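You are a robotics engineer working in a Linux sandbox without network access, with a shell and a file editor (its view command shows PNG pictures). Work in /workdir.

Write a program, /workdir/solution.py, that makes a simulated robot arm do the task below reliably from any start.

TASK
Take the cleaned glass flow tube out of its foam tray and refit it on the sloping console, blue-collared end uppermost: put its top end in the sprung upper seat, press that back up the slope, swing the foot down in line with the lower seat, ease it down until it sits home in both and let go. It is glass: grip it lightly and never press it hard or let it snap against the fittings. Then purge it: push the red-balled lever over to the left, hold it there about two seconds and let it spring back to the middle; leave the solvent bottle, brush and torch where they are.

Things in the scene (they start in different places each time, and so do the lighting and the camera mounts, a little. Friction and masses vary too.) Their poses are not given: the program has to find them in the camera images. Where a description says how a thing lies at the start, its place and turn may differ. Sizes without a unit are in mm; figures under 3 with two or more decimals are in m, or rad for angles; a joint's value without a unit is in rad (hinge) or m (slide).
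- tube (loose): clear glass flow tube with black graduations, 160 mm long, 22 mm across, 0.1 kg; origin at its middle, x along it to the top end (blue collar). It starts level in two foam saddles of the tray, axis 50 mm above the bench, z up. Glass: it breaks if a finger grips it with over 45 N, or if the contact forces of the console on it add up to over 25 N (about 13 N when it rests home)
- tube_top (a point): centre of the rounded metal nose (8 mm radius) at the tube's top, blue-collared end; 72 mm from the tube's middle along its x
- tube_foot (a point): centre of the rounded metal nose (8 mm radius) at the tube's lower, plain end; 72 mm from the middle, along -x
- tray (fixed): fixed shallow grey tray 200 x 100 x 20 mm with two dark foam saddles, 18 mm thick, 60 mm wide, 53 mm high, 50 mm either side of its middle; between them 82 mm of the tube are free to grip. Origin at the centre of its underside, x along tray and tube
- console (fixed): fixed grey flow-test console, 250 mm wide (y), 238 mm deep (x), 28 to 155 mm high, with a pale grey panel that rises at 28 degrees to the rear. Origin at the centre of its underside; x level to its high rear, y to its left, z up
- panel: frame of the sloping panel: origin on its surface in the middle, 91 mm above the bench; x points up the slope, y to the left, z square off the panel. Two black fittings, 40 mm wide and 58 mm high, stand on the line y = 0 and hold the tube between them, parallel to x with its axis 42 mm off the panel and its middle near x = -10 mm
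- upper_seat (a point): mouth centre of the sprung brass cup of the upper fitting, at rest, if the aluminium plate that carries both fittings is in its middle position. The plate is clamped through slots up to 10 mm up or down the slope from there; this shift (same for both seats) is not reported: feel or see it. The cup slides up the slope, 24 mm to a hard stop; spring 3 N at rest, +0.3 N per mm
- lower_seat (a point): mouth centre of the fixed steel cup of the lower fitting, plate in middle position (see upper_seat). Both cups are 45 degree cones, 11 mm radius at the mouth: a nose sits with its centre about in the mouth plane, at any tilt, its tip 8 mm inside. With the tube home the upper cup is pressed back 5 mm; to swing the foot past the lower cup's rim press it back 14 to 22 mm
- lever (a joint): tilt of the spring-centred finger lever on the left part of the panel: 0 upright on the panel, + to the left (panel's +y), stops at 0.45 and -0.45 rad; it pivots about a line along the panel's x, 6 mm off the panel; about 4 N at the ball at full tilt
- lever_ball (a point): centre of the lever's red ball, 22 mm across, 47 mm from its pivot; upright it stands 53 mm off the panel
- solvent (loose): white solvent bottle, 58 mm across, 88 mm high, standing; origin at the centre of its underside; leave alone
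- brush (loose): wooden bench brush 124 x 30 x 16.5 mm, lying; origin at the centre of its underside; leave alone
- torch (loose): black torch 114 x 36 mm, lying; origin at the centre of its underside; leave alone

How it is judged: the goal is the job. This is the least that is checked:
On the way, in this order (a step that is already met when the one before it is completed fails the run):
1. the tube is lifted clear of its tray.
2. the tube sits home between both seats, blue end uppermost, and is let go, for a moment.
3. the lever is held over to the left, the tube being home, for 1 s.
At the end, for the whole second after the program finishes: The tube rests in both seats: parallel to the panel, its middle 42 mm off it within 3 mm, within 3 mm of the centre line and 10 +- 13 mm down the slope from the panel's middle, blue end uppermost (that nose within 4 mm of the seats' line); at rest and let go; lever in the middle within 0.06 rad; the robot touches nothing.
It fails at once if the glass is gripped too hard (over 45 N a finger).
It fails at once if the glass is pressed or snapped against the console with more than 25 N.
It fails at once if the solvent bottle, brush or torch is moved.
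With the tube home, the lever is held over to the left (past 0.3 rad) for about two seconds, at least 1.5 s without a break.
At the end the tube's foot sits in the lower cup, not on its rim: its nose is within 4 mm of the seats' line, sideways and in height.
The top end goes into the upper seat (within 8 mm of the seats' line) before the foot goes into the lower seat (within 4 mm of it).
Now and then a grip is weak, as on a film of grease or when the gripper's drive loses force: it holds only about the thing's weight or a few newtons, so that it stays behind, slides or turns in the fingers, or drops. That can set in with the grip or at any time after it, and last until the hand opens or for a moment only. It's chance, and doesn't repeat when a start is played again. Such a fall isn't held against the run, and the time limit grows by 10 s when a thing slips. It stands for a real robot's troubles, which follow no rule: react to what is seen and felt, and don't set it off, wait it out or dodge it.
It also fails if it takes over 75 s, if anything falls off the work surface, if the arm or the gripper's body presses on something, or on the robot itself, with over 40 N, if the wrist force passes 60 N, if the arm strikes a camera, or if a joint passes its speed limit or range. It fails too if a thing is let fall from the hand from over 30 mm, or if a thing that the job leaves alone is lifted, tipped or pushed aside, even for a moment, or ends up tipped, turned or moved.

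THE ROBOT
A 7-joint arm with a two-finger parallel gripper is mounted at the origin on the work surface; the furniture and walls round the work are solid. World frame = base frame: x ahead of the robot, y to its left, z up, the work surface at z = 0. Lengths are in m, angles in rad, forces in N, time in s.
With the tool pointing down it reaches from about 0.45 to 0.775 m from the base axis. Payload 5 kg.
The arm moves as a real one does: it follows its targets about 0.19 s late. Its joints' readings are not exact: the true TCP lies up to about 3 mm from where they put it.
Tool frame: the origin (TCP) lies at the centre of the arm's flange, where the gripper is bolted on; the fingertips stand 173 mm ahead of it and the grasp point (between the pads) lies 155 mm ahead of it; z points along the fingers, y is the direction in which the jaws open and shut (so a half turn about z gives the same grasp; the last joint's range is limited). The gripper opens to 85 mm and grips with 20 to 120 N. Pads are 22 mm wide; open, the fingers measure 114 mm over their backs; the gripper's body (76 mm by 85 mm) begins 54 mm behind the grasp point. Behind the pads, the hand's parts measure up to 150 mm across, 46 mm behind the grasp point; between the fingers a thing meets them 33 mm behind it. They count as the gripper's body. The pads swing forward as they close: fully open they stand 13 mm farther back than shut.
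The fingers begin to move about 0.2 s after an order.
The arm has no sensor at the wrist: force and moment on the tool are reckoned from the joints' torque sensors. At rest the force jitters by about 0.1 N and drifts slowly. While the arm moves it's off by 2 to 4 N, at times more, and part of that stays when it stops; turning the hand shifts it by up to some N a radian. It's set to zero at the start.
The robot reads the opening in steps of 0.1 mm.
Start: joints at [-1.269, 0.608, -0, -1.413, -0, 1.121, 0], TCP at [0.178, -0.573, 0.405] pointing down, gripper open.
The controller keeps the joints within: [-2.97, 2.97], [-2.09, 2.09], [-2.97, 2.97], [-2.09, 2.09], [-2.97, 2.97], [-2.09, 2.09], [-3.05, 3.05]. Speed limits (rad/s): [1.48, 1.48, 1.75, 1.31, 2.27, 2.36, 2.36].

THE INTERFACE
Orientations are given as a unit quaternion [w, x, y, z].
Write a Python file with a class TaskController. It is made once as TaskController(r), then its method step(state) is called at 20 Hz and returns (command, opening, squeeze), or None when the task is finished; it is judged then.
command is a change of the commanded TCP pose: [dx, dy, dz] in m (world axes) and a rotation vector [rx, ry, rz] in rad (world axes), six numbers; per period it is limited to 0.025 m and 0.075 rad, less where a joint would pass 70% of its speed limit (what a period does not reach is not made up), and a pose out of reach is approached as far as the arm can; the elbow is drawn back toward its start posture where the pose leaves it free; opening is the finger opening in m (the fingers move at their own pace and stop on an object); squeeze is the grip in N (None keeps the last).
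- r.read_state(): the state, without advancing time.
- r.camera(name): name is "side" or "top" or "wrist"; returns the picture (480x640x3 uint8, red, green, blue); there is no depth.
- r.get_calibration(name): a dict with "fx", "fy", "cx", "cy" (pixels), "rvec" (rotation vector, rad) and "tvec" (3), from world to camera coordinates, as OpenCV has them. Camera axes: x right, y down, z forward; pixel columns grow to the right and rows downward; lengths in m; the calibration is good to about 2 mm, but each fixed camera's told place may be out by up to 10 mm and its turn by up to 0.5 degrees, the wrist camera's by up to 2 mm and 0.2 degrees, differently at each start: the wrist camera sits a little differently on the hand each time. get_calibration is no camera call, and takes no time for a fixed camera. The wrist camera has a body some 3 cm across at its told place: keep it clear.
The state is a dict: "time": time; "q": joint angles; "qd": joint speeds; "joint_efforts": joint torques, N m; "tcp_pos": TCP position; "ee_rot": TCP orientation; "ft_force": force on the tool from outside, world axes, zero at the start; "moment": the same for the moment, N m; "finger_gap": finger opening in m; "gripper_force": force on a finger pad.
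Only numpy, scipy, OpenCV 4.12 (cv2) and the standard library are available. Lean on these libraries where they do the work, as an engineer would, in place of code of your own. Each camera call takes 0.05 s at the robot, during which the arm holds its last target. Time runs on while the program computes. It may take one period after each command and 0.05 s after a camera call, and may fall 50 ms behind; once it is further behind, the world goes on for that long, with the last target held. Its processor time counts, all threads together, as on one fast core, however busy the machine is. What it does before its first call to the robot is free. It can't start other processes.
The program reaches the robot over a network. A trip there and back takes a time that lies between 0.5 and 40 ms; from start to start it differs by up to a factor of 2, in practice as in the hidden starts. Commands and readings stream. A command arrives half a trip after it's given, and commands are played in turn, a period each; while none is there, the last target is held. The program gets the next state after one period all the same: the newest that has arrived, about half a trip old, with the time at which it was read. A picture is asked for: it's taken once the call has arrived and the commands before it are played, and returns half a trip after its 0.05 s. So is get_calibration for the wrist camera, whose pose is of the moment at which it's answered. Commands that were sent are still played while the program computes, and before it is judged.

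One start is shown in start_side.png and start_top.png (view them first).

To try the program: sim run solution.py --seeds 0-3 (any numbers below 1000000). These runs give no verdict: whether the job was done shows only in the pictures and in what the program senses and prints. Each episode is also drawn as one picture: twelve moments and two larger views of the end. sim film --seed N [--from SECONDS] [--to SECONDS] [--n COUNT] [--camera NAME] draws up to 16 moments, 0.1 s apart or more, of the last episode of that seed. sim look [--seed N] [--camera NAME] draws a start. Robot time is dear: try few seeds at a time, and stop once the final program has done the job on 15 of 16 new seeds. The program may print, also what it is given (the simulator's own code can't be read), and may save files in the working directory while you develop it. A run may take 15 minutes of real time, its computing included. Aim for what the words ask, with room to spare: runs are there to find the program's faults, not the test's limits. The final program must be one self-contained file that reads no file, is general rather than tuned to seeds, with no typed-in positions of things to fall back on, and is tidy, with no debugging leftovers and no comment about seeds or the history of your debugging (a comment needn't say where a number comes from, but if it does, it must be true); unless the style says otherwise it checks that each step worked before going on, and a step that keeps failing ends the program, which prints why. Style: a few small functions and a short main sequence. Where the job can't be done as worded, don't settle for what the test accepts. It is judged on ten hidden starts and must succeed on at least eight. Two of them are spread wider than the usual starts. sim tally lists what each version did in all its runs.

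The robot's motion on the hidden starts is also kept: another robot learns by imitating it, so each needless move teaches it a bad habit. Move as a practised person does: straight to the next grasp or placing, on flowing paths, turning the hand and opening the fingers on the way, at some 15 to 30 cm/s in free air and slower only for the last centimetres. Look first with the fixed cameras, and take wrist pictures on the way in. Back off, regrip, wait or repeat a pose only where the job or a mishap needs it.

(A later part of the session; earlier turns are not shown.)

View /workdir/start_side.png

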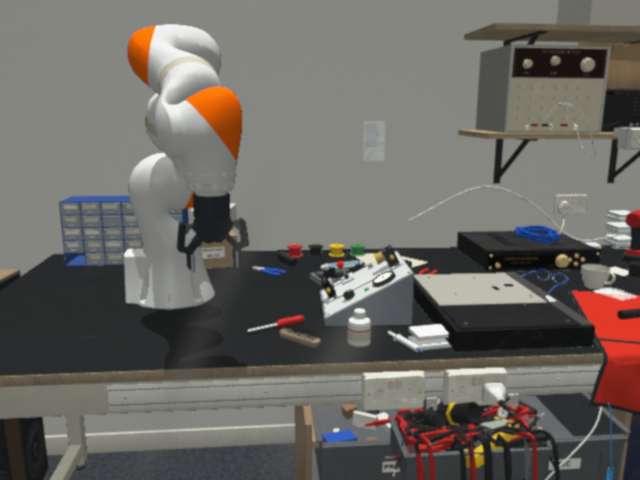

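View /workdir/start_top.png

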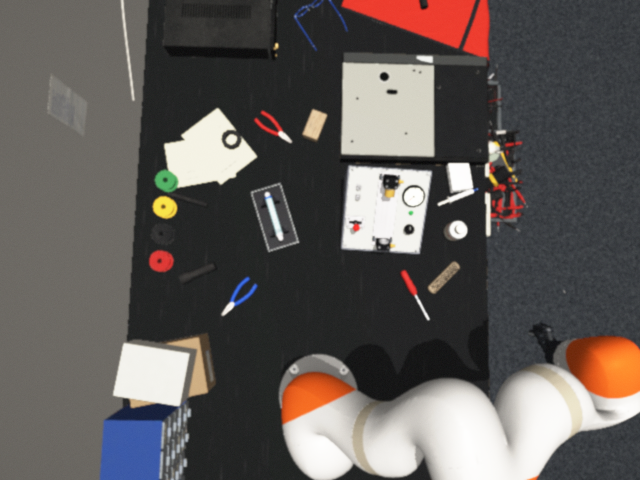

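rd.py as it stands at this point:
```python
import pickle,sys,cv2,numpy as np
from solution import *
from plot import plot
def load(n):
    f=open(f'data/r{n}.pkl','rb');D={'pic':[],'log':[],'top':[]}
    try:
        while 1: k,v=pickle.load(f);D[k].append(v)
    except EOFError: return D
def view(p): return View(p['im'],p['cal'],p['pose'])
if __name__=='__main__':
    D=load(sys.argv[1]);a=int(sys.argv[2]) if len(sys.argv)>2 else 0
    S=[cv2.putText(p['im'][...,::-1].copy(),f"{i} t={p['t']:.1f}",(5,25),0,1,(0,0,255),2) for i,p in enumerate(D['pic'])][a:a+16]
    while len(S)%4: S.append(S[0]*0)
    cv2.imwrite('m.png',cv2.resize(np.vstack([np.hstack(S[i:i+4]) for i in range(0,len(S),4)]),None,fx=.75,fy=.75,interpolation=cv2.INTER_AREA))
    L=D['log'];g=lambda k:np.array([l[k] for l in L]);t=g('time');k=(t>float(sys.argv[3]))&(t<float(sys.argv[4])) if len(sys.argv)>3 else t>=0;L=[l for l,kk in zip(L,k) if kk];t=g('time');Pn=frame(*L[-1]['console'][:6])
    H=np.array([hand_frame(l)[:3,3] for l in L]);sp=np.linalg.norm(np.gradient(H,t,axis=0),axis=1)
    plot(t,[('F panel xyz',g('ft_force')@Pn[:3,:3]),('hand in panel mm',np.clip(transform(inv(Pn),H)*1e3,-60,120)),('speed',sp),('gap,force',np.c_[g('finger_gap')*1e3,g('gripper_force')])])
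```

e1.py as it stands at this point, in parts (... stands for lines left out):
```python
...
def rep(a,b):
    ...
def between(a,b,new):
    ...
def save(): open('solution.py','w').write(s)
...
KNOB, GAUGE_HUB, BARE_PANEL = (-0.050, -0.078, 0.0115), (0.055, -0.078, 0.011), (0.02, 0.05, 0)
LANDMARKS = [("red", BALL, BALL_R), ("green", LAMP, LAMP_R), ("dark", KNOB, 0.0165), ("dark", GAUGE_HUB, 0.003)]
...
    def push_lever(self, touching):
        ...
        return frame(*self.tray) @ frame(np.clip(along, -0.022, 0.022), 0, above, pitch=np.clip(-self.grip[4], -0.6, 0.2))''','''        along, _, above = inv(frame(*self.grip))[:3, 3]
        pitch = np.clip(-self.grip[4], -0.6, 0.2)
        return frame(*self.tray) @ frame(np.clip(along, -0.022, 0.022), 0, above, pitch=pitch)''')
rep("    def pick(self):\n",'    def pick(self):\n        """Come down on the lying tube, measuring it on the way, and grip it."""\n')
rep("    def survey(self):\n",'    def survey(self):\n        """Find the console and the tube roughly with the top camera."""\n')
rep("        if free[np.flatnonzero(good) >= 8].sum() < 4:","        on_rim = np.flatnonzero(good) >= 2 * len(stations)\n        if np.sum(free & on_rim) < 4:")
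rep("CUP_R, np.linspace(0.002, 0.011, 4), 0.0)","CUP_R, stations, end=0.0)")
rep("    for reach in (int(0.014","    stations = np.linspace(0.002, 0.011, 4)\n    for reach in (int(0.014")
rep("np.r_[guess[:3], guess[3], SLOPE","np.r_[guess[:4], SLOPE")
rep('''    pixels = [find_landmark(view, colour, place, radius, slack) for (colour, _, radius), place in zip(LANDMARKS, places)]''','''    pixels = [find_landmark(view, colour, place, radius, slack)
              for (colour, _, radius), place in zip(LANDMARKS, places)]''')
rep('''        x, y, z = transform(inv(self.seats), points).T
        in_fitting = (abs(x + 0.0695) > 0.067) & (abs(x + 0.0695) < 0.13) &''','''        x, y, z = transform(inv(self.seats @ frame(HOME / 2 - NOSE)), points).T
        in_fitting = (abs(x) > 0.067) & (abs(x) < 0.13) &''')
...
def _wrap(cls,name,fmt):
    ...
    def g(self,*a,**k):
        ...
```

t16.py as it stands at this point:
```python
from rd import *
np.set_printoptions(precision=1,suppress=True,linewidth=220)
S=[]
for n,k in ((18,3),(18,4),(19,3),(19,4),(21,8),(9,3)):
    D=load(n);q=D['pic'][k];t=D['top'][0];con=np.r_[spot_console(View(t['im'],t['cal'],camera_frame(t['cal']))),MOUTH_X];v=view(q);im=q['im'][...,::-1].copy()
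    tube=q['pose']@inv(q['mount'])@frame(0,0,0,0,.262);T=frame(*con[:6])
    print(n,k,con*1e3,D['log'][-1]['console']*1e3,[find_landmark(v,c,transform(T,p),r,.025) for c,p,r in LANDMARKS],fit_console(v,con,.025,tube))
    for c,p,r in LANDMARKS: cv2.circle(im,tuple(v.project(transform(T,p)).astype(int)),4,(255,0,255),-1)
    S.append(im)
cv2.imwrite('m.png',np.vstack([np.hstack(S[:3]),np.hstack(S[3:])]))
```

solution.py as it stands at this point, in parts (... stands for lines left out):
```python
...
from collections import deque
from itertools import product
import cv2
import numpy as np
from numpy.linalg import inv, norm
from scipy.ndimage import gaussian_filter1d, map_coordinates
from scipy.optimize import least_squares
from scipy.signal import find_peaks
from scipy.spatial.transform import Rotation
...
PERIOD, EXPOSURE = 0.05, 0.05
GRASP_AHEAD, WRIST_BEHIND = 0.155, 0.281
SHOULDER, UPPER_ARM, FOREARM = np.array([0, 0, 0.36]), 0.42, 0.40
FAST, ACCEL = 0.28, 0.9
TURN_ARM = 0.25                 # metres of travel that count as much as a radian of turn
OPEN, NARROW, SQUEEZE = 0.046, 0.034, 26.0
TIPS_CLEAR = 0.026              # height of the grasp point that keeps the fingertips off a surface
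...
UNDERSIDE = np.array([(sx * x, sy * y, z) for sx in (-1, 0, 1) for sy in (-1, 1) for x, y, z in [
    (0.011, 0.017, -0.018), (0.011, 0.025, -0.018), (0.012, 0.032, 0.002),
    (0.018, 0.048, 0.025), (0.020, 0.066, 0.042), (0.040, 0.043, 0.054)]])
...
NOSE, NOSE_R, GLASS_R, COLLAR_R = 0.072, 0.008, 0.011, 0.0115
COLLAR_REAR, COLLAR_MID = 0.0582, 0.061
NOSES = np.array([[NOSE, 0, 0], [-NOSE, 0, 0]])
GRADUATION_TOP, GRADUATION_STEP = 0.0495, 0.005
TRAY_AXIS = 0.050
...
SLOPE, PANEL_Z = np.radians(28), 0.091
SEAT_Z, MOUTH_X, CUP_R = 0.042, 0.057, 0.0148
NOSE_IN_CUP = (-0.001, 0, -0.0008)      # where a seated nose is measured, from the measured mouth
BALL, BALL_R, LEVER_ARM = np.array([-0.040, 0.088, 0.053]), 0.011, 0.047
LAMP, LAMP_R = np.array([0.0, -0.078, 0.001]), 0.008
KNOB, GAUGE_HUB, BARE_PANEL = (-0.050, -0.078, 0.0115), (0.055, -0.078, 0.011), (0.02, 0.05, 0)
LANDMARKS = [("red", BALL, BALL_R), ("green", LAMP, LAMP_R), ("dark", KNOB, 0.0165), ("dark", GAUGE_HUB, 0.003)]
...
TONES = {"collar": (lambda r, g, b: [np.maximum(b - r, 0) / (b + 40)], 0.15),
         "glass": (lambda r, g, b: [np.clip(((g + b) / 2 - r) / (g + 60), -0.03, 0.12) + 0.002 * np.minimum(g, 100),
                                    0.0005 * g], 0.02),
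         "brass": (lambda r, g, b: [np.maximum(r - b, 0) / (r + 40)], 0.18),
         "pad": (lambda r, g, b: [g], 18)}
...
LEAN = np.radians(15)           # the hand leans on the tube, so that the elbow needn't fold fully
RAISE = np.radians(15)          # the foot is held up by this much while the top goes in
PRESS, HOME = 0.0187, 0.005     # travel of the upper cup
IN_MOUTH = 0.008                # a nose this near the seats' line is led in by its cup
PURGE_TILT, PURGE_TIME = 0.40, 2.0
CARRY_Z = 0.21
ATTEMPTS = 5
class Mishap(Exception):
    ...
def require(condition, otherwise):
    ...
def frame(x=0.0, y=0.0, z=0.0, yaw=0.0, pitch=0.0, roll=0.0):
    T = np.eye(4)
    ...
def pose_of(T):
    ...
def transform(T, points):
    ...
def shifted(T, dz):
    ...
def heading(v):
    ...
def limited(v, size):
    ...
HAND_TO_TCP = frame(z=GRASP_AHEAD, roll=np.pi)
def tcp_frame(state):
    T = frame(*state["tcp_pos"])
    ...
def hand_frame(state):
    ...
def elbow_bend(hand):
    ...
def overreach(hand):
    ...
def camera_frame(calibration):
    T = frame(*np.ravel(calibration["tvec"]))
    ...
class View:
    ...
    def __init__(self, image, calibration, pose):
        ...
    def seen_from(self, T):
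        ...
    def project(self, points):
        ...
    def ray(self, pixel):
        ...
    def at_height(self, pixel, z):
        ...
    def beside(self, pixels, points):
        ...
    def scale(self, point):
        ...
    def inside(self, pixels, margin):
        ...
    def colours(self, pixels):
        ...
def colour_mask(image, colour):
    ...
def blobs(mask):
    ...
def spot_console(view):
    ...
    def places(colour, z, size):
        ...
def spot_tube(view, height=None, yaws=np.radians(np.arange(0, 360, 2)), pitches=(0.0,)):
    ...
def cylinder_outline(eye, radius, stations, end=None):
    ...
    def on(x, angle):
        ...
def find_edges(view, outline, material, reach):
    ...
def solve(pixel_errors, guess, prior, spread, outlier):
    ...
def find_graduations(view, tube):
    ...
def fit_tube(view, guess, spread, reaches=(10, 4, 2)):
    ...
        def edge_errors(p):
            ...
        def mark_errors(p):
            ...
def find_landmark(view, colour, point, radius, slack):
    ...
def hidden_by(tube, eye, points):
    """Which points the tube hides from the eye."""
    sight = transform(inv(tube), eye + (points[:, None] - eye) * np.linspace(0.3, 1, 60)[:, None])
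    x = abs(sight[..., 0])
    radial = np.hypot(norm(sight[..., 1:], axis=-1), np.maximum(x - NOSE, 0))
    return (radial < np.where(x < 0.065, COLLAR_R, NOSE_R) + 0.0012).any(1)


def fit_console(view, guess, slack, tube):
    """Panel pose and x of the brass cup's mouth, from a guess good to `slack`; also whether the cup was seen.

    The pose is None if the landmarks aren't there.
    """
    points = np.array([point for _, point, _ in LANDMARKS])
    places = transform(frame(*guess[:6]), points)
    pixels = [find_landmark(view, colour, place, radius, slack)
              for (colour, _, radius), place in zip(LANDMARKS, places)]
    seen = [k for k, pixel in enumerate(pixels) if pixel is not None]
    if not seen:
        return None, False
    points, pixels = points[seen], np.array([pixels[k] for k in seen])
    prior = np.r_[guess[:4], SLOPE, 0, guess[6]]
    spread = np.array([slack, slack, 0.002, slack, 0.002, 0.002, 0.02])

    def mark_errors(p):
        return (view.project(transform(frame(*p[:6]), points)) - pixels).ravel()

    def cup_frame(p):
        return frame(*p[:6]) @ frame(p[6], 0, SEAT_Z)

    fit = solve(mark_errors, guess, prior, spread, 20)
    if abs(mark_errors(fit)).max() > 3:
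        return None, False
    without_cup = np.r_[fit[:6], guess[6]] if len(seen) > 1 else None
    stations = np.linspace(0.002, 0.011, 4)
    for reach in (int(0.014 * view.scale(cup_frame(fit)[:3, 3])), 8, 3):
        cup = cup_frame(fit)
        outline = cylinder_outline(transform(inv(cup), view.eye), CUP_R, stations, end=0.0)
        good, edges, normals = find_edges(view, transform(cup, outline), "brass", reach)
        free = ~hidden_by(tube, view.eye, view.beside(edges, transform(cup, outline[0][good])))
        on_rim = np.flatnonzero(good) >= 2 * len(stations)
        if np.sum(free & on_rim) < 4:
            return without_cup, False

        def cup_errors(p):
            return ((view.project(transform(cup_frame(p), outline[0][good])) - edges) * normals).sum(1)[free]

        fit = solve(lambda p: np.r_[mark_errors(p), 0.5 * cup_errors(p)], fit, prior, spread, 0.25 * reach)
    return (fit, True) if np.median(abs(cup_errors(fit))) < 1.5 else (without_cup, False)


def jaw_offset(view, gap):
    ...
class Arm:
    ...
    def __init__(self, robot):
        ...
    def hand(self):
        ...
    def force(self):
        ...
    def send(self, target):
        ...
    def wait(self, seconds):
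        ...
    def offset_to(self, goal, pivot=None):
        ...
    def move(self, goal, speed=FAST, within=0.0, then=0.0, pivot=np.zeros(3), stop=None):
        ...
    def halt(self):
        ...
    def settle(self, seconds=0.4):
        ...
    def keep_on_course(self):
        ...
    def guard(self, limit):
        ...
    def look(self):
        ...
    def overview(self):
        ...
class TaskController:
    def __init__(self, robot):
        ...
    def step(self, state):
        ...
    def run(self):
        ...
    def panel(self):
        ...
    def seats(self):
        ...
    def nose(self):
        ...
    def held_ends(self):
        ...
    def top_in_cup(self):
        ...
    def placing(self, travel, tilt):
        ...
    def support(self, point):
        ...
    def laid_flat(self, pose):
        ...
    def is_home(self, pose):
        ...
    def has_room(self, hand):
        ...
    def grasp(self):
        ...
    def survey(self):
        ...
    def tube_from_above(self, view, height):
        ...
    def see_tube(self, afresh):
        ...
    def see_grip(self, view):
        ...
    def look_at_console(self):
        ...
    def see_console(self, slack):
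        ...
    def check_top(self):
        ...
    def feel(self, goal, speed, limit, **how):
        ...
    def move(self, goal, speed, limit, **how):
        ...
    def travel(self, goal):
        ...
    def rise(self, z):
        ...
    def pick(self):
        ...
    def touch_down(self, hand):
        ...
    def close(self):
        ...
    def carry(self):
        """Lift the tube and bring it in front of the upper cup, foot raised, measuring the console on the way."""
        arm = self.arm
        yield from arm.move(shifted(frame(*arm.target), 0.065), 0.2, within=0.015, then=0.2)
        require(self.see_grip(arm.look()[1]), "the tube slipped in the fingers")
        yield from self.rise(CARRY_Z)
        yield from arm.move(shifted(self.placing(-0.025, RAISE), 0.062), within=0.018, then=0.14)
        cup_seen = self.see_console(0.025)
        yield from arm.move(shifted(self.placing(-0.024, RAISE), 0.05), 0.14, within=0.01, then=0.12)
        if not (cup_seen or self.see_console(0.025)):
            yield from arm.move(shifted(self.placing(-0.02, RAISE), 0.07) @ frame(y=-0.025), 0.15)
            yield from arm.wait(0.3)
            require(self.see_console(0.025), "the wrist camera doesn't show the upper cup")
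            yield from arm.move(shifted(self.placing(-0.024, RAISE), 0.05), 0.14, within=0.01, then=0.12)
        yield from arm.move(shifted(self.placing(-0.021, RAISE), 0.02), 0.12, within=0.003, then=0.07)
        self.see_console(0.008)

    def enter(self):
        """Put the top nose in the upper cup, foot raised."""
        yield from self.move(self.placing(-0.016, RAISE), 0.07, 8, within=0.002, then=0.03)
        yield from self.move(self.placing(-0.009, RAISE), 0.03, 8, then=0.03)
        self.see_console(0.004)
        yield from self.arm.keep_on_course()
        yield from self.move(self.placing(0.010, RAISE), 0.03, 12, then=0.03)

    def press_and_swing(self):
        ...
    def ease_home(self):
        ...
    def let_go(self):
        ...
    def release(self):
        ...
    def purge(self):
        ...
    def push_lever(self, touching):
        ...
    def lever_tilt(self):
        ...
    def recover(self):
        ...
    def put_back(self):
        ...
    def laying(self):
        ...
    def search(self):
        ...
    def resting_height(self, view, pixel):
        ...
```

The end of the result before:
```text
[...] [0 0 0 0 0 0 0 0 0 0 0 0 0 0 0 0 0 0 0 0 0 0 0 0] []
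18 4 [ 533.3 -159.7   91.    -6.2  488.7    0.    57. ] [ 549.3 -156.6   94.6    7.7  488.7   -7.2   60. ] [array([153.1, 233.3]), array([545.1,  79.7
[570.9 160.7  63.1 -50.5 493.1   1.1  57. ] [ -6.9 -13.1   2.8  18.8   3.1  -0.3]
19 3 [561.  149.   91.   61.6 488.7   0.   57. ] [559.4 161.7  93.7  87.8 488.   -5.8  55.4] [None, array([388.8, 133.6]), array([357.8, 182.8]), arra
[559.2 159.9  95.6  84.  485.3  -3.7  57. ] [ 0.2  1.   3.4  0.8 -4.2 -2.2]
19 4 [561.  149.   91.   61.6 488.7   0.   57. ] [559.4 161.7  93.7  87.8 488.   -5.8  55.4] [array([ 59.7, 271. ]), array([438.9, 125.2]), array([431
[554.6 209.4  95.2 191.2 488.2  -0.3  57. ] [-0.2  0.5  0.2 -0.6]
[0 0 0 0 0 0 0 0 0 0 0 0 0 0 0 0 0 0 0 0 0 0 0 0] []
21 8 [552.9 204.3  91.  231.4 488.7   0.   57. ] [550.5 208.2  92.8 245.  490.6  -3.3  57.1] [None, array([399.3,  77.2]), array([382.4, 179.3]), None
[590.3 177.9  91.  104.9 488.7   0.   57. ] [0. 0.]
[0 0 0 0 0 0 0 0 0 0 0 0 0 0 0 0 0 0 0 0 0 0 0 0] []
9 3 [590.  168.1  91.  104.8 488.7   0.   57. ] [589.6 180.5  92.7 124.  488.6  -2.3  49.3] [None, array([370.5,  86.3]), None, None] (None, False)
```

```bash
cd /workdir; cat ed.py - > e1.py <<'E'
between("def fit_console(","    stations = np.linspace(0.002",'''def find_landmarks(view, panel, slack, tube):
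    """The console's landmarks that are seen clear of the held tube: their places on the panel, and their pixels."""
    points, pixels = [], []
    for colour, point, radius in LANDMARKS:
        place = transform(panel, point)
        pixel = find_landmark(view, colour, place, radius, slack)
        if pixel is not None:
            across = view.beside(pixel[None], place[None]) + np.outer([-radius, 0, radius], panel[:3, 1])
            if not hidden_by(tube, view.eye, across).any():
                points.append(point)
                pixels.append(pixel)
    return np.array(points), np.array(pixels)


def fit_console(view, guess, slack, tube):
    """Panel pose and x of the brass cup's mouth, from a guess good to `slack`; also whether the cup was seen.

    The pose is None if the picture shows too little.
    """
    points, pixels = find_landmarks(view, frame(*guess[:6]), slack, tube)
    prior = np.r_[guess[:4], SLOPE, 0, guess[6]]
    spread = np.array([slack, slack, 0.002, slack, 0.002, 0.002, 0.02])

    def mark_errors(p):
        return (view.project(transform(frame(*p[:6]), points)) - pixels).ravel()

    def cup_frame(p):
        return frame(*p[:6]) @ frame(p[6], 0, SEAT_Z)

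    while len(points):
        fit = solve(mark_errors, guess, prior, spread, 20)
        errors = norm(mark_errors(fit).reshape(-1, 2), axis=1)
        if errors.max() < 3:
            break
        points, pixels = points[errors < errors.max()], pixels[errors < errors.max()]
    else:
        return None, False
    without_cup = np.r_[fit[:6], guess[6]] if len(points) > 1 else None
''')
rep("shifted(self.placing(-0.025, RAISE), 0.062)","shifted(self.placing(-0.010, RAISE), 0.062)")
rep("        yield from arm.move(shifted(self.placing(-0.024, RAISE), 0.05), 0.14, within=0.01, then=0.12)\n        if not","        yield from arm.move(shifted(self.placing(-0.014, RAISE), 0.05), 0.14, within=0.01, then=0.12)\n        if not")
rep("shifted(self.placing(-0.02, RAISE), 0.07) @","shifted(self.placing(-0.005, RAISE), 0.07) @")
rep("shifted(self.placing(-0.024, RAISE), 0.05), 0.14","shifted(self.placing(-0.014, RAISE), 0.05), 0.14")
rep("shifted(self.placing(-0.021, RAISE), 0.02), 0.12, within=0.003","shifted(self.placing(-0.023, RAISE), 0.02), 0.12, within=0.003")
save()
E
python3 e1.py; sed -i 's/,\[find_landmark.*LANDMARKS\],fit_console(v,con,.025,tube))/,(lambda r:(r[0] is not None and r[0]*1e3,r[1]))(fit_console(v,con,.025,tube)))/; s/print(n,k,con\*1e3,/print(n,k,/' t16.py; python3 t16.py; python3 mk.py; sim run dev.py --seeds 110,111,107 | grep -v 'drawn\|ends\|tilt'
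```

```text
18 3 [ 549.3 -156.6   94.6    7.7  488.7   -7.2   60. ] (array([ 549.7, -157.3,   96.3,    1.2,  488.4,   -0.3,   57. ]), False)
18 4 [ 549.3 -156.6   94.6    7.7  488.7   -7.2   60. ] (array([ 549.4, -157.3,   95.4,    3.5,  487.9,   -0.6,   57. ]), False)
19 3 [559.4 161.7  93.7  87.8 488.   -5.8  55.4] (array([559.5, 161.6,  94. ,  71.3, 489.1,  -0.6,  54.9]), True)
19 4 [559.4 161.7  93.7  87.8 488.   -5.8  55.4] (array([559. , 161.2,  93.8,  86.2, 489.1,  -1.7,  55.6]), True)
21 8 [550.5 208.2  92.8 245.  490.6  -3.3  57.1] (False, False)
9 3 [589.6 180.5  92.7 124.  488.6  -2.3  49.3] (False, False)
seed 110: ran (19.42 s)
  peaks (forces smoothed over 0.04 s; joint_speed as a share of its limit): {'wrist_N': 9.38, 'joint_speed': 0.35}
  printed:
    data/r23.pkl
    pic 0 4.13 pic 1 4.65 pic 2 5.92 grip [  0.3  -1.8 268.5] True
    pic 3 7.93 grip [  0.2  -2.  267.2] True
       console True
    pic 4 8.5 grip [  0.2  -2.  267. ] True
       console True
    pic 5 9.12 grip [  0.2  -2.  266.5] True
       console True
    pic 6 9.82 grip [  0.1  -2.1 267.2] True
    pic 7 10.39 grip [  0.   -2.1 267.8] True
    pic 8 11.31 grip [ -0.3  -2.6 267.6] True
    pic 9 13.32 home [   5.3    0.2    0.8 -138.7    0.3    0.3]
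    Done: the tube is home and purged
seed 111: ran (17.87 s)
  peaks (forces smoothed over 0.04 s; joint_speed as a share of its limit): {'wrist_N': 9.49, 'joint_speed': 0.31}
  printed:
    data/r24.pkl
    pic 0 3.23 pic 1 3.75 pic 2 5.02 grip [  0.   -0.2 263.2] True
    pic 3 6.58 grip [  0.   -0.2 262.9] True
       console True
    pic 4 7.2 grip [ -0.   -0.2 262.4] True
       console True
    pic 5 7.77 grip [ -0.   -0.2 262.5] True
       console True
    pic 6 8.47 grip [ -0.1  -0.4 262.7] True
    pic 7 9.04 grip [ -0.2  -0.3 264. ] True
    pic 8 10.01 grip [ -0.2  -0.3 268.3] True
    pic 9 11.82 home [   5.3    0.2   -0.2 -138.7    0.4   -0.8]
    Done: the tube is home and purged
seed 107: ran (18.49 s, 0.2 s of it while the program computed)
  peaks (forces smoothed over 0.04 s; joint_speed as a share of its limit): {'wrist_N': 9.53, 'joint_speed': 0.31}
  printed:
    data/r22.pkl
    pic 0 2.74 pic 1 3.26 pic 2 4.53 grip [  0.1  -0.3 260.8] True
    pic 3 6.78 grip [ -0.   -0.5 260. ] True
       console False
    pic 4 6.95 grip [ -0.   -0.4 259.7] True
       console True
    pic 5 7.47 grip [ -0.1  -0.6 259.2] True
       console True
    pic 6 8.13 grip [ -0.3  -0.9 256.5] True
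       console True
    pic 7 8.85 grip [ -0.3  -0.9 255.1] True
    pic 8 9.42 grip [ -0.2  -0.6 258.4] True
    pic 9 10.38 grip [ -0.7  -1.3 258.1] True
    pic 10 12.45 home [   5.9    0.3    1.2 -138.1    0.3    0.4]
    Done: the tube is home and purged
3 run
```

```bash
cd /workdir; cat > t18.py <<'E'
from rd import *
for n in (22,23,24,10,15,17):
    L=load(n)['log'];c=L[-1]['console'];S=frame(*c[:6])@frame(c[6],0,SEAT_Z);m=[1,1,1]
    for l in L:
        if l['grip'] is None or l['gripper_force']<15: continue
        T=inv(S)@hand_frame(l)@frame(*l['grip']);top,foot=transform(T,NOSES)
        if norm(top[1:])>.004: m[0]=min(m[0],np.hypot(min(top[0],0),max(norm(top[1:])-.015,0))-.008)
        if foot[2]>.03 or top[0]<.012 and foot[2]>.01 : m[1]=min(m[1],foot[2]-.008-.017) if abs(foot[1])<.03 and foot[0]<-.133 else m[1]
        if .008<foot[2]<.016: m[2]=min(m[2],foot[0]+.139-.008)
    print(n,'nose-cup, foot over fitting, foot past rim (mm):',np.round(np.array(m)*1e3,1))
E
python3 t18.py; python3 rd.py 23 0; sed -n '/^class Arm/,/^    def see_tube/p' solution.py
```

View /workdir/m2.png

```text
22 nose-cup, foot over fitting, foot past rim (mm): [ 3.7 12.3  4.2]
23 nose-cup, foot over fitting, foot past rim (mm): [  4.8  12.1 -37. ]
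24 nose-cup, foot over fitting, foot past rim (mm): [ 3.8 11.4  4.1]
10 nose-cup, foot over fitting, foot past rim (mm): [ 4.8 12.   3.4]
15 nose-cup, foot over fitting, foot past rim (mm): [  4.1  12.  -23.2]
17 nose-cup, foot over fitting, foot past rim (mm): [ 4.4 12.5  4.1]
class Arm:
    """Flowing moves of the hand; the moving methods are generators that yield one command a period."""

    def __init__(self, robot):
        self.robot, self.state = robot, robot.read_state()
        self.lens = robot.get_calibration("wrist")
        self.mount = inv(hand_frame(robot.read_state())) @ camera_frame(self.lens)
        self.target = pose_of(hand_frame(self.state))
        self.velocity, self.opening = np.zeros(6), OPEN
        self.holding = False        # watch for the tube leaving the fingers
        self.needs_force = False    # watch for the grip going weak
        self.weak_periods = 0
        self.trail = deque([self.target[:3]], maxlen=10)

    @property
    def hand(self):
        return hand_frame(self.state)

    @property
    def force(self):
        return np.array(self.state["ft_force"])

    def send(self, target):
        old, new = frame(*self.target) @ HAND_TO_TCP, frame(*target) @ HAND_TO_TCP
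        turn = Rotation.from_matrix(new[:3, :3] @ old[:3, :3].T).as_rotvec()
        self.target = target
        self.trail.append(target[:3])
        yield np.r_[new[:3, 3] - old[:3, 3], turn], self.opening, SQUEEZE
        if self.holding and self.state["finger_gap"] < 0.016:
            self.holding = False
            raise Mishap("the tube left the fingers")
        weak = self.needs_force and self.state["gripper_force"] < 0.3 * SQUEEZE
        self.weak_periods = self.weak_periods + 1 if weak else 0
        require(self.weak_periods < 4, "the grip has lost its force")

    def wait(self, seconds):
        self.velocity = np.zeros(6)
        for _ in range(round(seconds / PERIOD)):
            yield from self.send(self.target)

    def offset_to(self, goal, pivot=None):
        """What is left of the way to a goal, turning the way that the last joint's range allows."""
        goal = pose_of(goal)
        goal[3] = heading(goal) + np.clip((goal[3] - heading(goal) + np.pi) % (2 * np.pi) - np.pi, -3.05, 3.05)
        offset = goal - self.target
        if pivot is not None:
            offset[:3] = transform(frame(*goal), pivot) - transform(frame(*self.target), pivot)
        return offset

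    def move(self, goal, speed=FAST, within=0.0, then=0.0, pivot=np.zeros(3), stop=None):
        """Move a point of the hand straight toward a goal, until within a distance, at speed `then` by there.

        Returns True if stop() ended the move early.
        """
        weights = np.repeat([1, TURN_ARM], 3)
        while True:
            way = self.offset_to(goal, pivot) * weights
            left = norm(way)
            if left < within + 5e-5:
                return False
            if stop and stop():
                return True
            pace = min(speed, np.sqrt(then**2 + ACCEL * (left - within)), left / PERIOD)
            self.velocity = self.velocity + limited(way / left * pace - self.velocity, ACCEL * PERIOD)
            step = self.velocity / weights * PERIOD
            bend = elbow_bend(frame(*(self.target + step))) - elbow_bend(frame(*self.target))
            target = self.target + step * min(1, 0.038 / max(abs(bend), 1e-9))
            target[:3] -= (frame(*target)[:3, :3] - frame(*self.target)[:3, :3]) @ pivot
            yield from self.send(target)

    def halt(self):
        """Stop where the hand is now, taking back the lead that its target has."""
        here = self.target + self.offset_to(self.hand)
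        self.velocity = np.zeros(6)
        for left in (2, 1):
            yield from self.send(self.target + (here - self.target) / left)

    def settle(self, seconds=0.4):
        """Come to rest and forget whatever part of the commands the arm could not follow."""
        yield from self.wait(seconds)
        missed = self.offset_to(self.hand)
        if norm(missed[:3]) > 0.002:
            self.target = self.target + missed

    def keep_on_course(self):
        """Settle if the hand isn't on the path it was sent along, as after meeting a joint's limit."""
        if norm(self.trail - self.hand[:3, 3], axis=1).min() > 0.0025 + norm(self.velocity) * PERIOD / 2:
            yield from self.settle()

    def guard(self, limit):
        """A test for the force having changed by more than a limit from now."""
        start = self.force
        return lambda: norm(self.force - start) > limit

    def look(self):
        """A wrist picture, as a view in the world and one in the hand's frame."""
        before = self.robot.read_state()
        image = self.robot.camera("wrist")
        self.state = self.robot.read_state()
        share = min(1, EXPOSURE / max(self.state["time"] - before["time"], 1e-6))
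        hand = self.hand @ frame(*pose_of(inv(self.hand) @ hand_frame(before)) * share)
        return View(image, self.lens, hand @ self.mount), View(image, self.lens, self.mount)

    def overview(self):
        calibration = self.robot.get_calibration("top")
        return View(self.robot.camera("top"), calibration, camera_frame(calibration))


# ---------------------------------------------------------------- the job

class TaskController:
    def __init__(self, robot):
        self.arm = Arm(robot)
        self.aside = self.arm.hand
        self.console = None     # panel pose and x of the upper cup's mouth at rest
        self.tube = None        # the tube's pose in the world, while it lies
        self.tray = None        # its pose when it lies in the tray
        self.grip = None        # its pose in the hand, while it's held
        self.first_grip = None  # the same when the fingers closed
        self.program = self.run()

    def step(self, state):
        self.arm.state = state
        try:
            return next(self.program, None)
        except Mishap as reason:
            print("Stopped:", reason)
            return None

    def run(self):
        self.survey()
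        for attempt in range(1, ATTEMPTS + 1):
            try:
                yield from self.pick()
                if not self.top_in_cup():
                    yield from self.carry()
                    yield from self.enter()
                yield from self.press_and_swing()
                yield from self.ease_home()
                yield from self.release()
                break
            except Mishap as reason:
                print(f"Attempt {attempt}: {reason}")
                yield from self.recover()
                if self.is_home(self.tube):
                    break
        else:
            raise Mishap(f"the tube isn't home after {ATTEMPTS} attempts")
        yield from self.purge()
        print("Done: the tube is home and purged")

    # ---- where things are

    @property
    def panel(self):
        return frame(*self.console[:6])

    @property
    def seats(self):
        """Frame on the seats' line, where the top nose meets the upper cup at rest."""
        return self.panel @ frame(self.console[6], 0, SEAT_Z) @ frame(*NOSE_IN_CUP)

    @property
    def nose(self):
        return transform(frame(*self.grip), [NOSE, 0, 0])

    def held_ends(self):
        """The held tube's top and foot noses in the seats' frame."""
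        return transform(inv(self.seats) @ self.arm.hand @ frame(*self.grip), NOSES)

    def top_in_cup(self):
        top, _ = self.held_ends()
        return -0.008 < top[0] < 0.025 and norm(top[1:]) < IN_MOUTH

    def placing(self, travel, tilt):
        """Hand frame that has the top nose `travel` past the upper cup's mouth and the foot raised by `tilt`."""
        return self.seats @ frame(travel, pitch=-tilt) @ frame(-NOSE) @ inv(frame(*self.grip))

    def support(self, point):
        """Frame on the surface under a point: the panel or the bench."""
        x, y, z = transform(inv(self.panel), point)
        return self.panel if abs(x) < 0.135 and abs(y) < 0.125 and z > -0.01 else np.eye(4)

    def laid_flat(self, pose):
        """A level tube's pose, turned about its collar to lie along the surface under it."""
        collar = frame(*pose) @ frame(COLLAR_MID)
        ahead, _, up = collar[:3, :3].T @ self.support(collar[:3, 3])[:3, 2]
        return pose_of(collar @ frame(pitch=-np.arctan2(ahead, up)) @ frame(-COLLAR_MID))

    def is_home(self, pose):
        return abs(transform(inv(self.seats) @ frame(*pose) - frame(HOME - NOSE), NOSES)).max() < 0.006

    def has_room(self, hand):
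        """Whether the hand's underside stays above the console, its fittings, and the tray's rim and saddles."""
        points = transform(hand, UNDERSIDE)
        x, y, _ = transform(inv(frame(*self.console[:2], yaw=self.console[3])), points).T
        in_console = (abs(x) < 0.122) & (abs(y) < 0.128) & (transform(inv(self.panel), points)[:, 2] < 0)
        x, y, z = transform(inv(self.seats @ frame(HOME / 2 - NOSE)), points).T
        in_fitting = (abs(x) > 0.067) & (abs(x) < 0.13) & (abs(y) < 0.023) & (z < 0.019)
        x, y, z = abs(transform(inv(frame(*self.tray[:2], yaw=self.tray[3])), points)).T
        in_rim = (x < 0.104) & (y < 0.053) & ((x > 0.093) | (y > 0.044)) & (z < 0.023)
        in_saddle = (abs(x - 0.05) < 0.011) & (y < 0.033) & (z < 0.056)
        return not np.any(in_console | in_fitting | in_rim | in_saddle)

    def grasp(self):
        """Hand frame for the lying tube, and whether it's raised to keep the fingertips off the surface.

        The grip is in the middle and square to the surface, unless a fallen tube leaves no room for that.
        """
        tube = frame(*self.tube)
        support = self.support(self.tube[:3])
        _, sideways, up = tube[:3, :3].T @ support[:3, 2]
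        shortfall = max(0, TIPS_CLEAR - transform(inv(support), self.tube[:3])[2])
        square = tube @ frame(roll=-np.arctan2(sideways, up))
        lean = min(LEAN * np.array([1, 0.5, 0, 1.6]), key=lambda a: overreach(square @ frame(pitch=-a)))
        for along, roll in product((0, -0.015, 0.015, -0.03, 0.03, -0.042, 0.042), (0, -0.25, 0.25)):
            hand = square @ frame(along, 0, 0, roll=roll) @ frame(z=shortfall + 0.02 * abs(roll), pitch=-lean)
            if self.tray is None or self.has_room(hand):
                return hand, shortfall > 0
        raise Mishap("there's no room for the fingers beside the tube")

    # ---- looking

    def survey(self):
        """Find the console and the tube roughly with the top camera."""
        view = self.arm.overview()
        panel = spot_console(view)
        require(panel is not None, "the top camera doesn't show the console")
        self.console = np.r_[panel, MOUTH_X]
        self.tube = self.tube_from_above(view, lambda pixel: TRAY_AXIS)

    def tube_from_above(self, view, height):
        for pose in spot_tube(view, height):
            if pose[0] > 0.2 and norm(pose[:2]) < 0.85:
                return pose
        raise Mishap("the top camera doesn't show the tube")

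    def see_tube(self, afresh):
```

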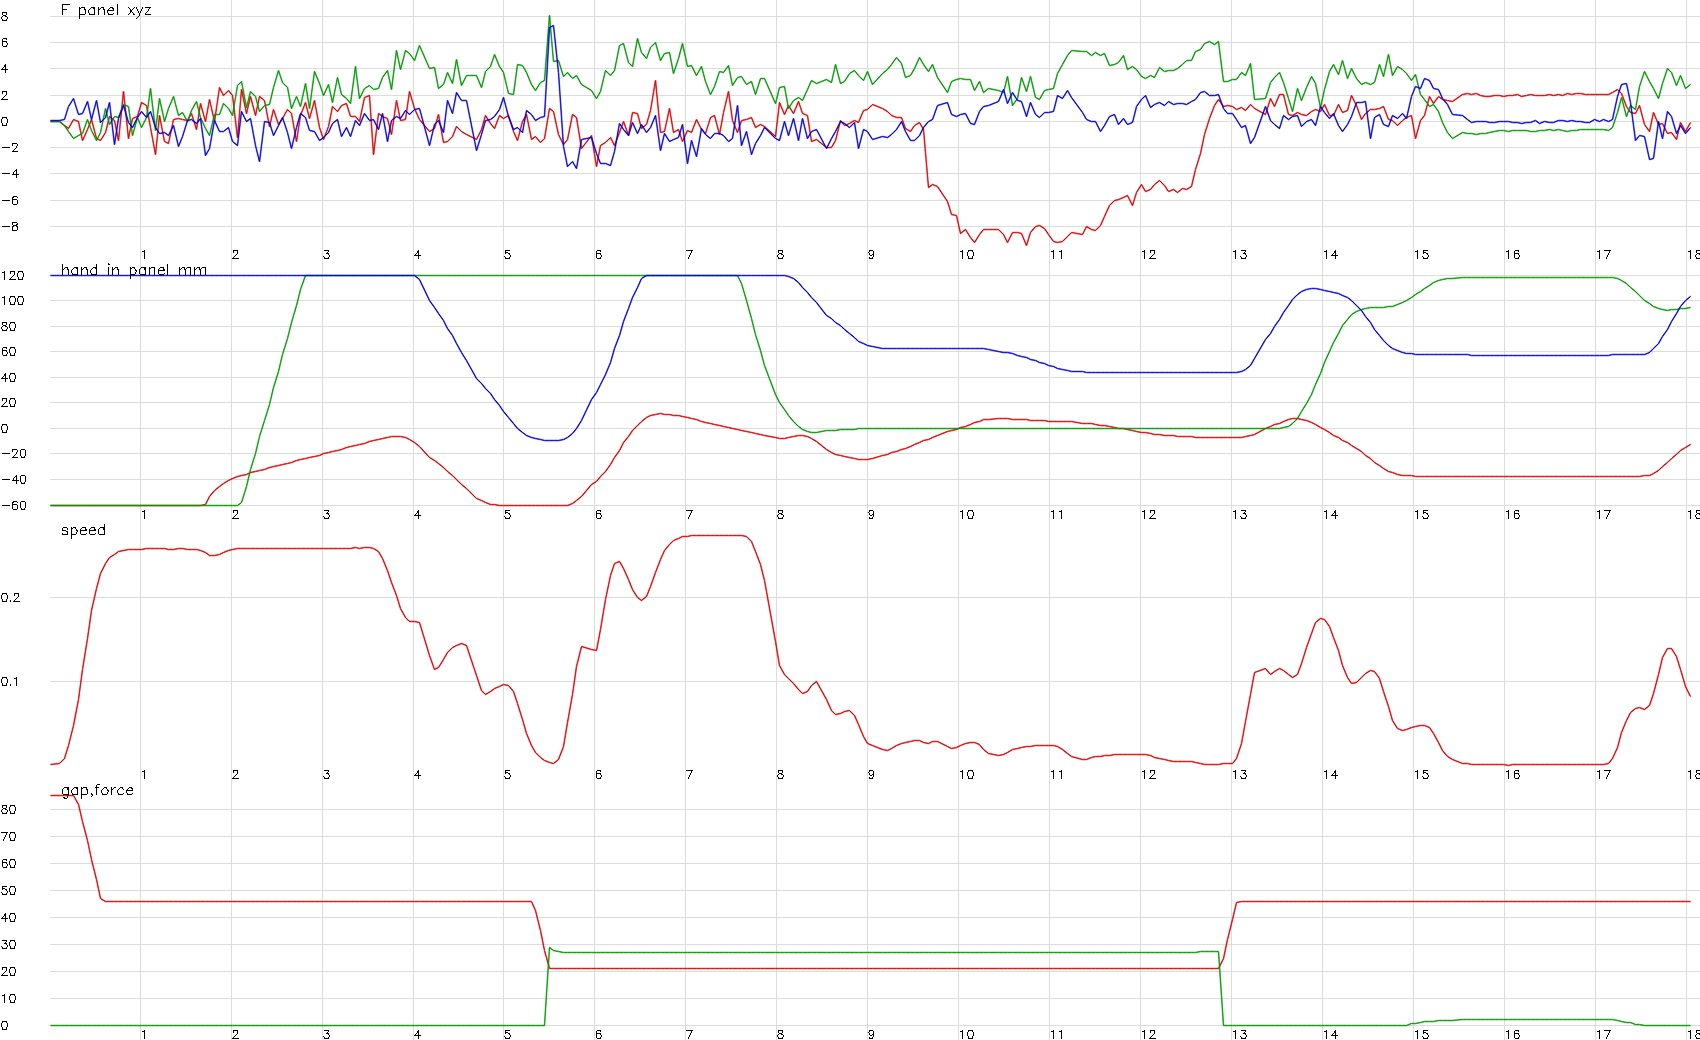

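```bash
cd /workdir; sed -i 's/self.placing(-0.023, RAISE), 0.02)/self.placing(-0.025, RAISE), 0.02)/; s/self.placing(-0.016, RAISE), 0.07, 8/self.placing(-0.017, RAISE), 0.07, 8/' solution.py; md5sum solution.py; sim run solution.py --seeds 2000-2007
```

```text
25c7aebf63267372791f2f9c7b0194a2  solution.py
seed 2000: ran (19.17 s)
  peaks (forces smoothed over 0.04 s; joint_speed as a share of its limit): {'wrist_N': 9.41, 'joint_speed': 0.49}
  printed:
    Done: the tube is home and purged
seed 2001: ran (18.93 s)
  peaks (forces smoothed over 0.04 s; joint_speed as a share of its limit): {'wrist_N': 9.36, 'joint_speed': 0.49}
  printed:
    Done: the tube is home and purged
seed 2002: ran (19.4 s)
  peaks (forces smoothed over 0.04 s; joint_speed as a share of its limit): {'wrist_N': 9.4, 'joint_speed': 0.54}
  printed:
    Done: the tube is home and purged
seed 2003: ran (18.18 s)
  peaks (forces smoothed over 0.04 s; joint_speed as a share of its limit): {'wrist_N': 9.22, 'joint_speed': 0.36}
  printed:
    Done: the tube is home and purged
seed 2004: ran (18.67 s, 0.4 s of it while the program computed)
  peaks (forces smoothed over 0.04 s; joint_speed as a share of its limit): {'wrist_N': 9.35, 'joint_speed': 0.41}
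  printed:
    Done: the tube is home and purged
seed 2005: ran (17.51 s)
  peaks (forces smoothed over 0.04 s; joint_speed as a share of its limit): {'wrist_N': 9.52, 'joint_speed': 0.31}
  printed:
    Done: the tube is home and purged
seed 2006: ran (17.95 s)
  peaks (forces smoothed over 0.04 s; joint_speed as a share of its limit): {'wrist_N': 9.63, 'joint_speed': 0.31}
  printed:
    Done: the tube is home and purged
seed 2007: ran (18.92 s, 0.27 s of it while the program computed)
  peaks (forces smoothed over 0.04 s; joint_speed as a share of its limit): {'wrist_N': 9.31, 'joint_speed': 0.48}
  printed:
    Done: the tube is home and purged
seed 2000 drawn, picture: /workdir/pics/film_36_2000.png
seed 2001 drawn, picture: /workdir/pics/film_36_2001.png
seed 2002 drawn, picture: /workdir/pics/film_36_2002.png
seed 2003 drawn, picture: /workdir/pics/film_36_2003.png
seed 2004 drawn, picture: /workdir/pics/film_36_2004.png
seed 2005 drawn, picture: /workdir/pics/film_36_2005.png
seed 2006 drawn, picture: /workdir/pics/film_36_2006.png
seed 2007 drawn, picture: /workdir/pics/film_36_2007.png
8 run
```

```bash
cd /workdir; sim run solution.py --seeds 2008-2015 | grep -v drawn; python3 - <<'E'
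import cv2,glob,numpy as np
F=sorted(glob.glob('pics/film_*_20[01][0-9].png'),key=lambda f:f[-8:]);print(len(F))
S=[cv2.putText(cv2.resize(cv2.imread(f)[675:,:600],(480,360)),f[-8:-4],(5,350),0,.8,(0,255,255),2) for f in F]
cv2.imwrite('m.png',np.vstack([np.hstack(S[i:i+4]) for i in range(0,16,4)]))
E
sim tally | tail -4
```

View /workdir/m.png

View /workdir/pics/film_36_2002.png

```text
seed 2008: ran (20.05 s)
  peaks (forces smoothed over 0.04 s; joint_speed as a share of its limit): {'wrist_N': 9.38, 'joint_speed': 0.47}
  printed:
    Done: the tube is home and purged
seed 2009: ran (17.77 s)
  peaks (forces smoothed over 0.04 s; joint_speed as a share of its limit): {'wrist_N': 9.78, 'joint_speed': 0.33}
  printed:
    Done: the tube is home and purged
seed 2010: ran (18.22 s)
  peaks (forces smoothed over 0.04 s; joint_speed as a share of its limit): {'wrist_N': 9.84, 'joint_speed': 0.34}
  printed:
    Done: the tube is home and purged
seed 2011: ran (19.14 s, 0.05 s of it while the program computed)
  peaks (forces smoothed over 0.04 s; joint_speed as a share of its limit): {'wrist_N': 9.29, 'joint_speed': 0.34}
  printed:
    Done: the tube is home and purged
seed 2012: ran (18.13 s)
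  peaks (forces smoothed over 0.04 s; joint_speed as a share of its limit): {'wrist_N': 9.9, 'joint_speed': 0.47}
  printed:
    Done: the tube is home and purged
seed 2013: ran (18.45 s, 0.05 s of it while the program computed)
  peaks (forces smoothed over 0.04 s; joint_speed as a share of its limit): {'wrist_N': 10.18, 'joint_speed': 0.36}
  printed:
    Done: the tube is home and purged
seed 2014: ran (17.78 s)
  peaks (forces smoothed over 0.04 s; joint_speed as a share of its limit): {'wrist_N': 9.37, 'joint_speed': 0.3}
  printed:
    Done: the tube is home and purged
seed 2015: ran (20.76 s, 0.05 s of it while the program computed)
  peaks (forces smoothed over 0.04 s; joint_speed as a share of its limit): {'wrist_N': 9.43, 'joint_speed': 0.54}
  printed:
    Done: the tube is home and purged
8 run
16
version 15, dev_ease.py: 1 runs, on seeds 115; peak wrist force 9 N, highest fall 0 mm, largest shift of a thing to be left alone 0 mm
version 16, dev_stay.py: 1 runs, on seeds 126; peak wrist force 21 N, highest fall 1 mm, largest shift of a thing to be left alone 0 mm
version 17, dev.py: 3 runs, on seeds 107,110-111; peak wrist force 10 N, highest fall 0 mm, largest shift of a thing to be left alone 0 mm
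version 18, solution.py as it stands: 16 runs, on seeds 2000-2015; peak wrist force 10 N, highest fall 0 mm, largest shift of a thing to be left alone 0 mm
```

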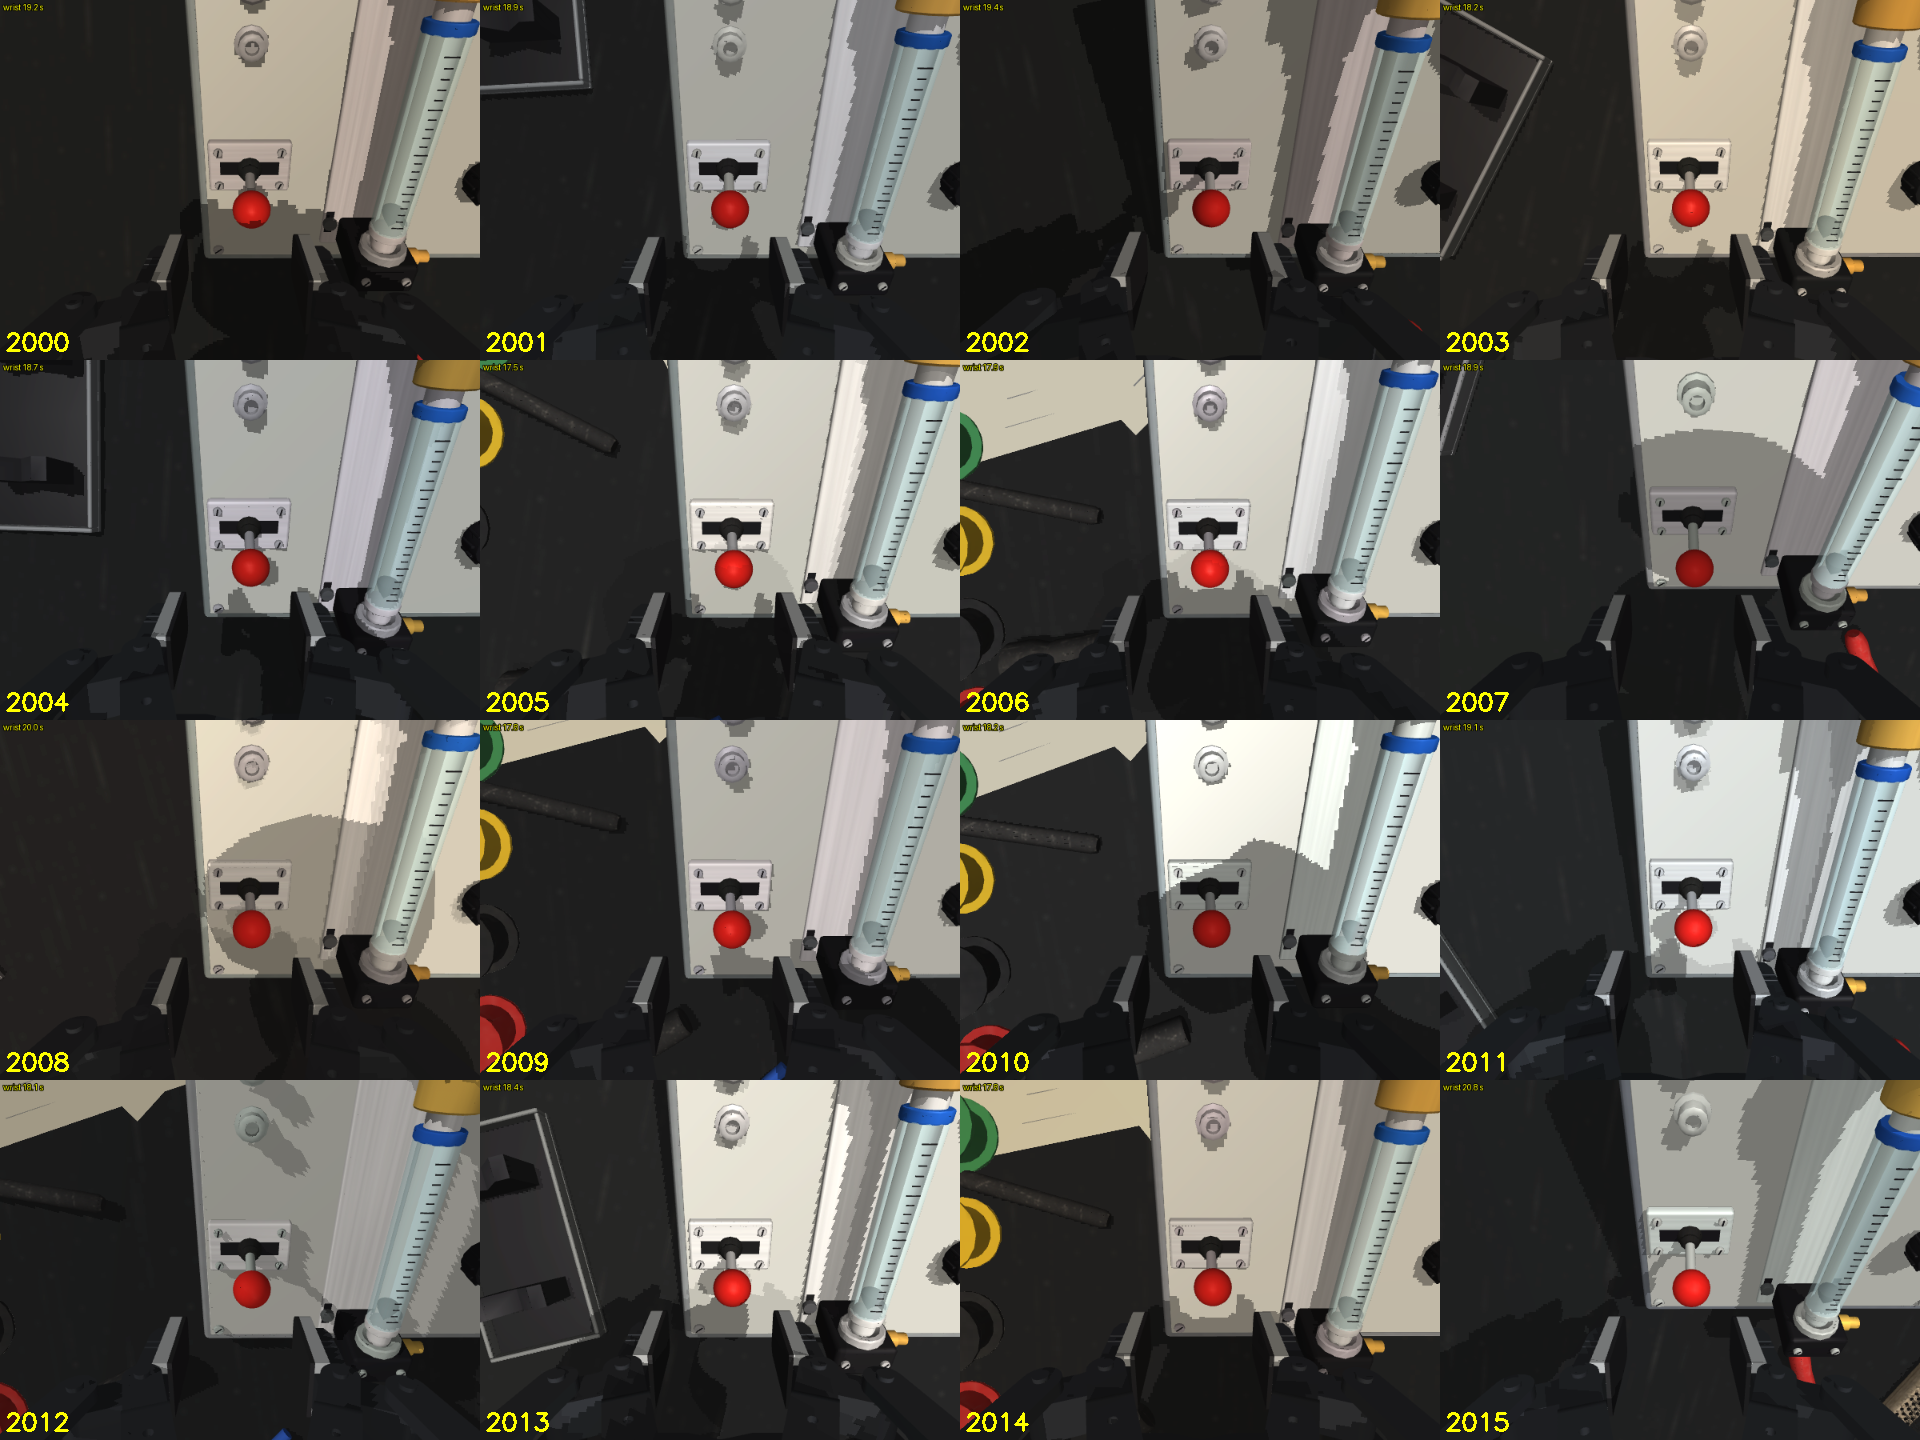

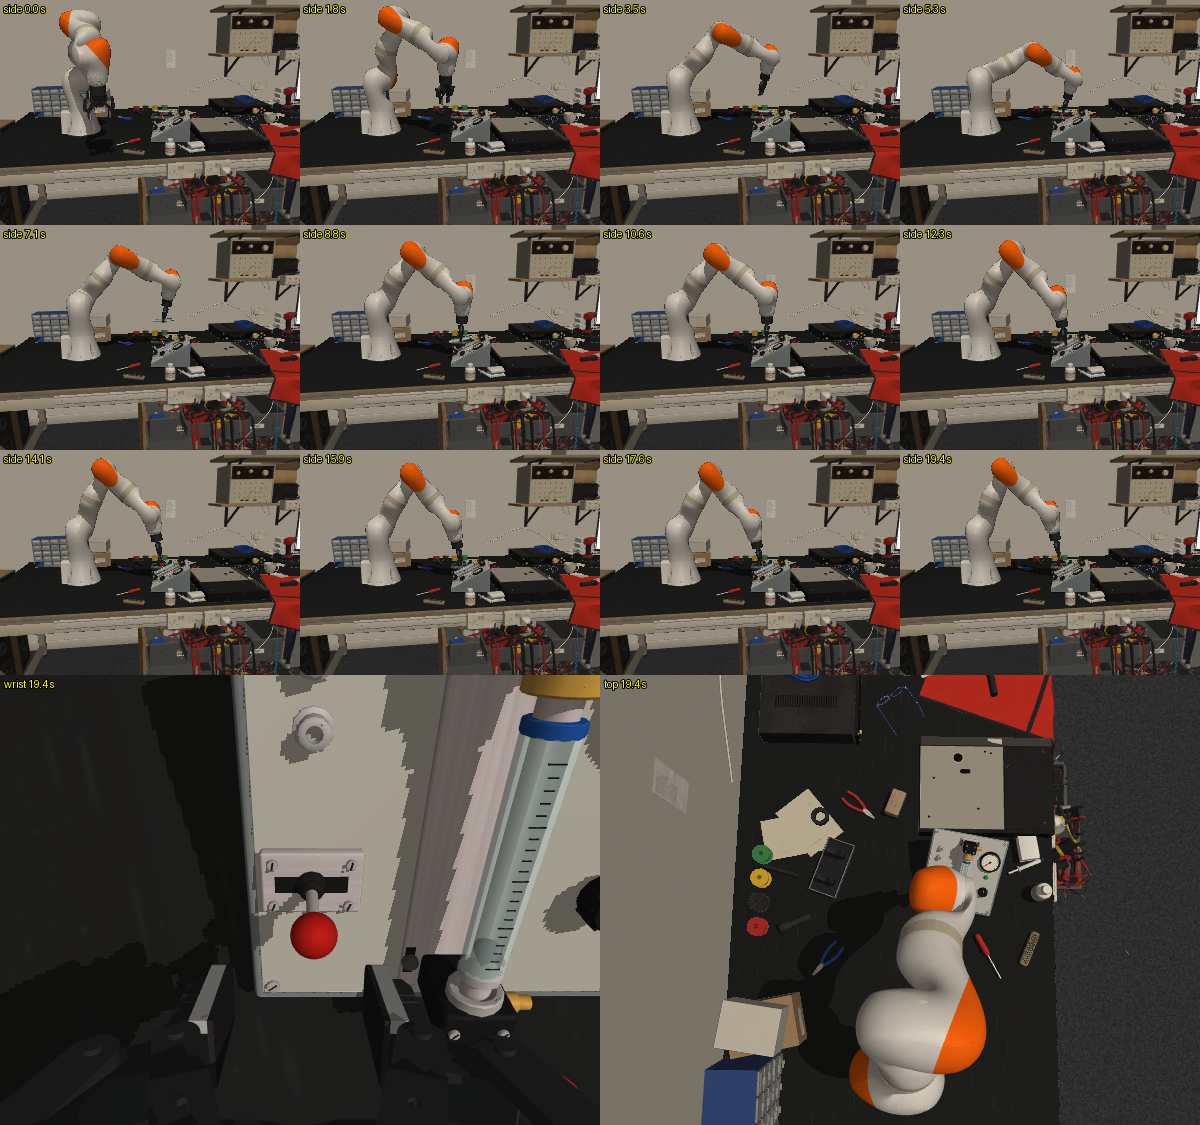

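```bash
cd /workdir; md5sum solution.py; grep -n "print(\|DBG\|seed\|open(\|pickle" solution.py; wc -l solution.py
```

```text
25c7aebf63267372791f2f9c7b0194a2  solution.py
559:            print("Stopped:", reason)
575:                print(f"Attempt {attempt}: {reason}")
582:        print("Done: the tube is home and purged")
922:                print("While putting the tube back:", reason)
975 solution.py
```

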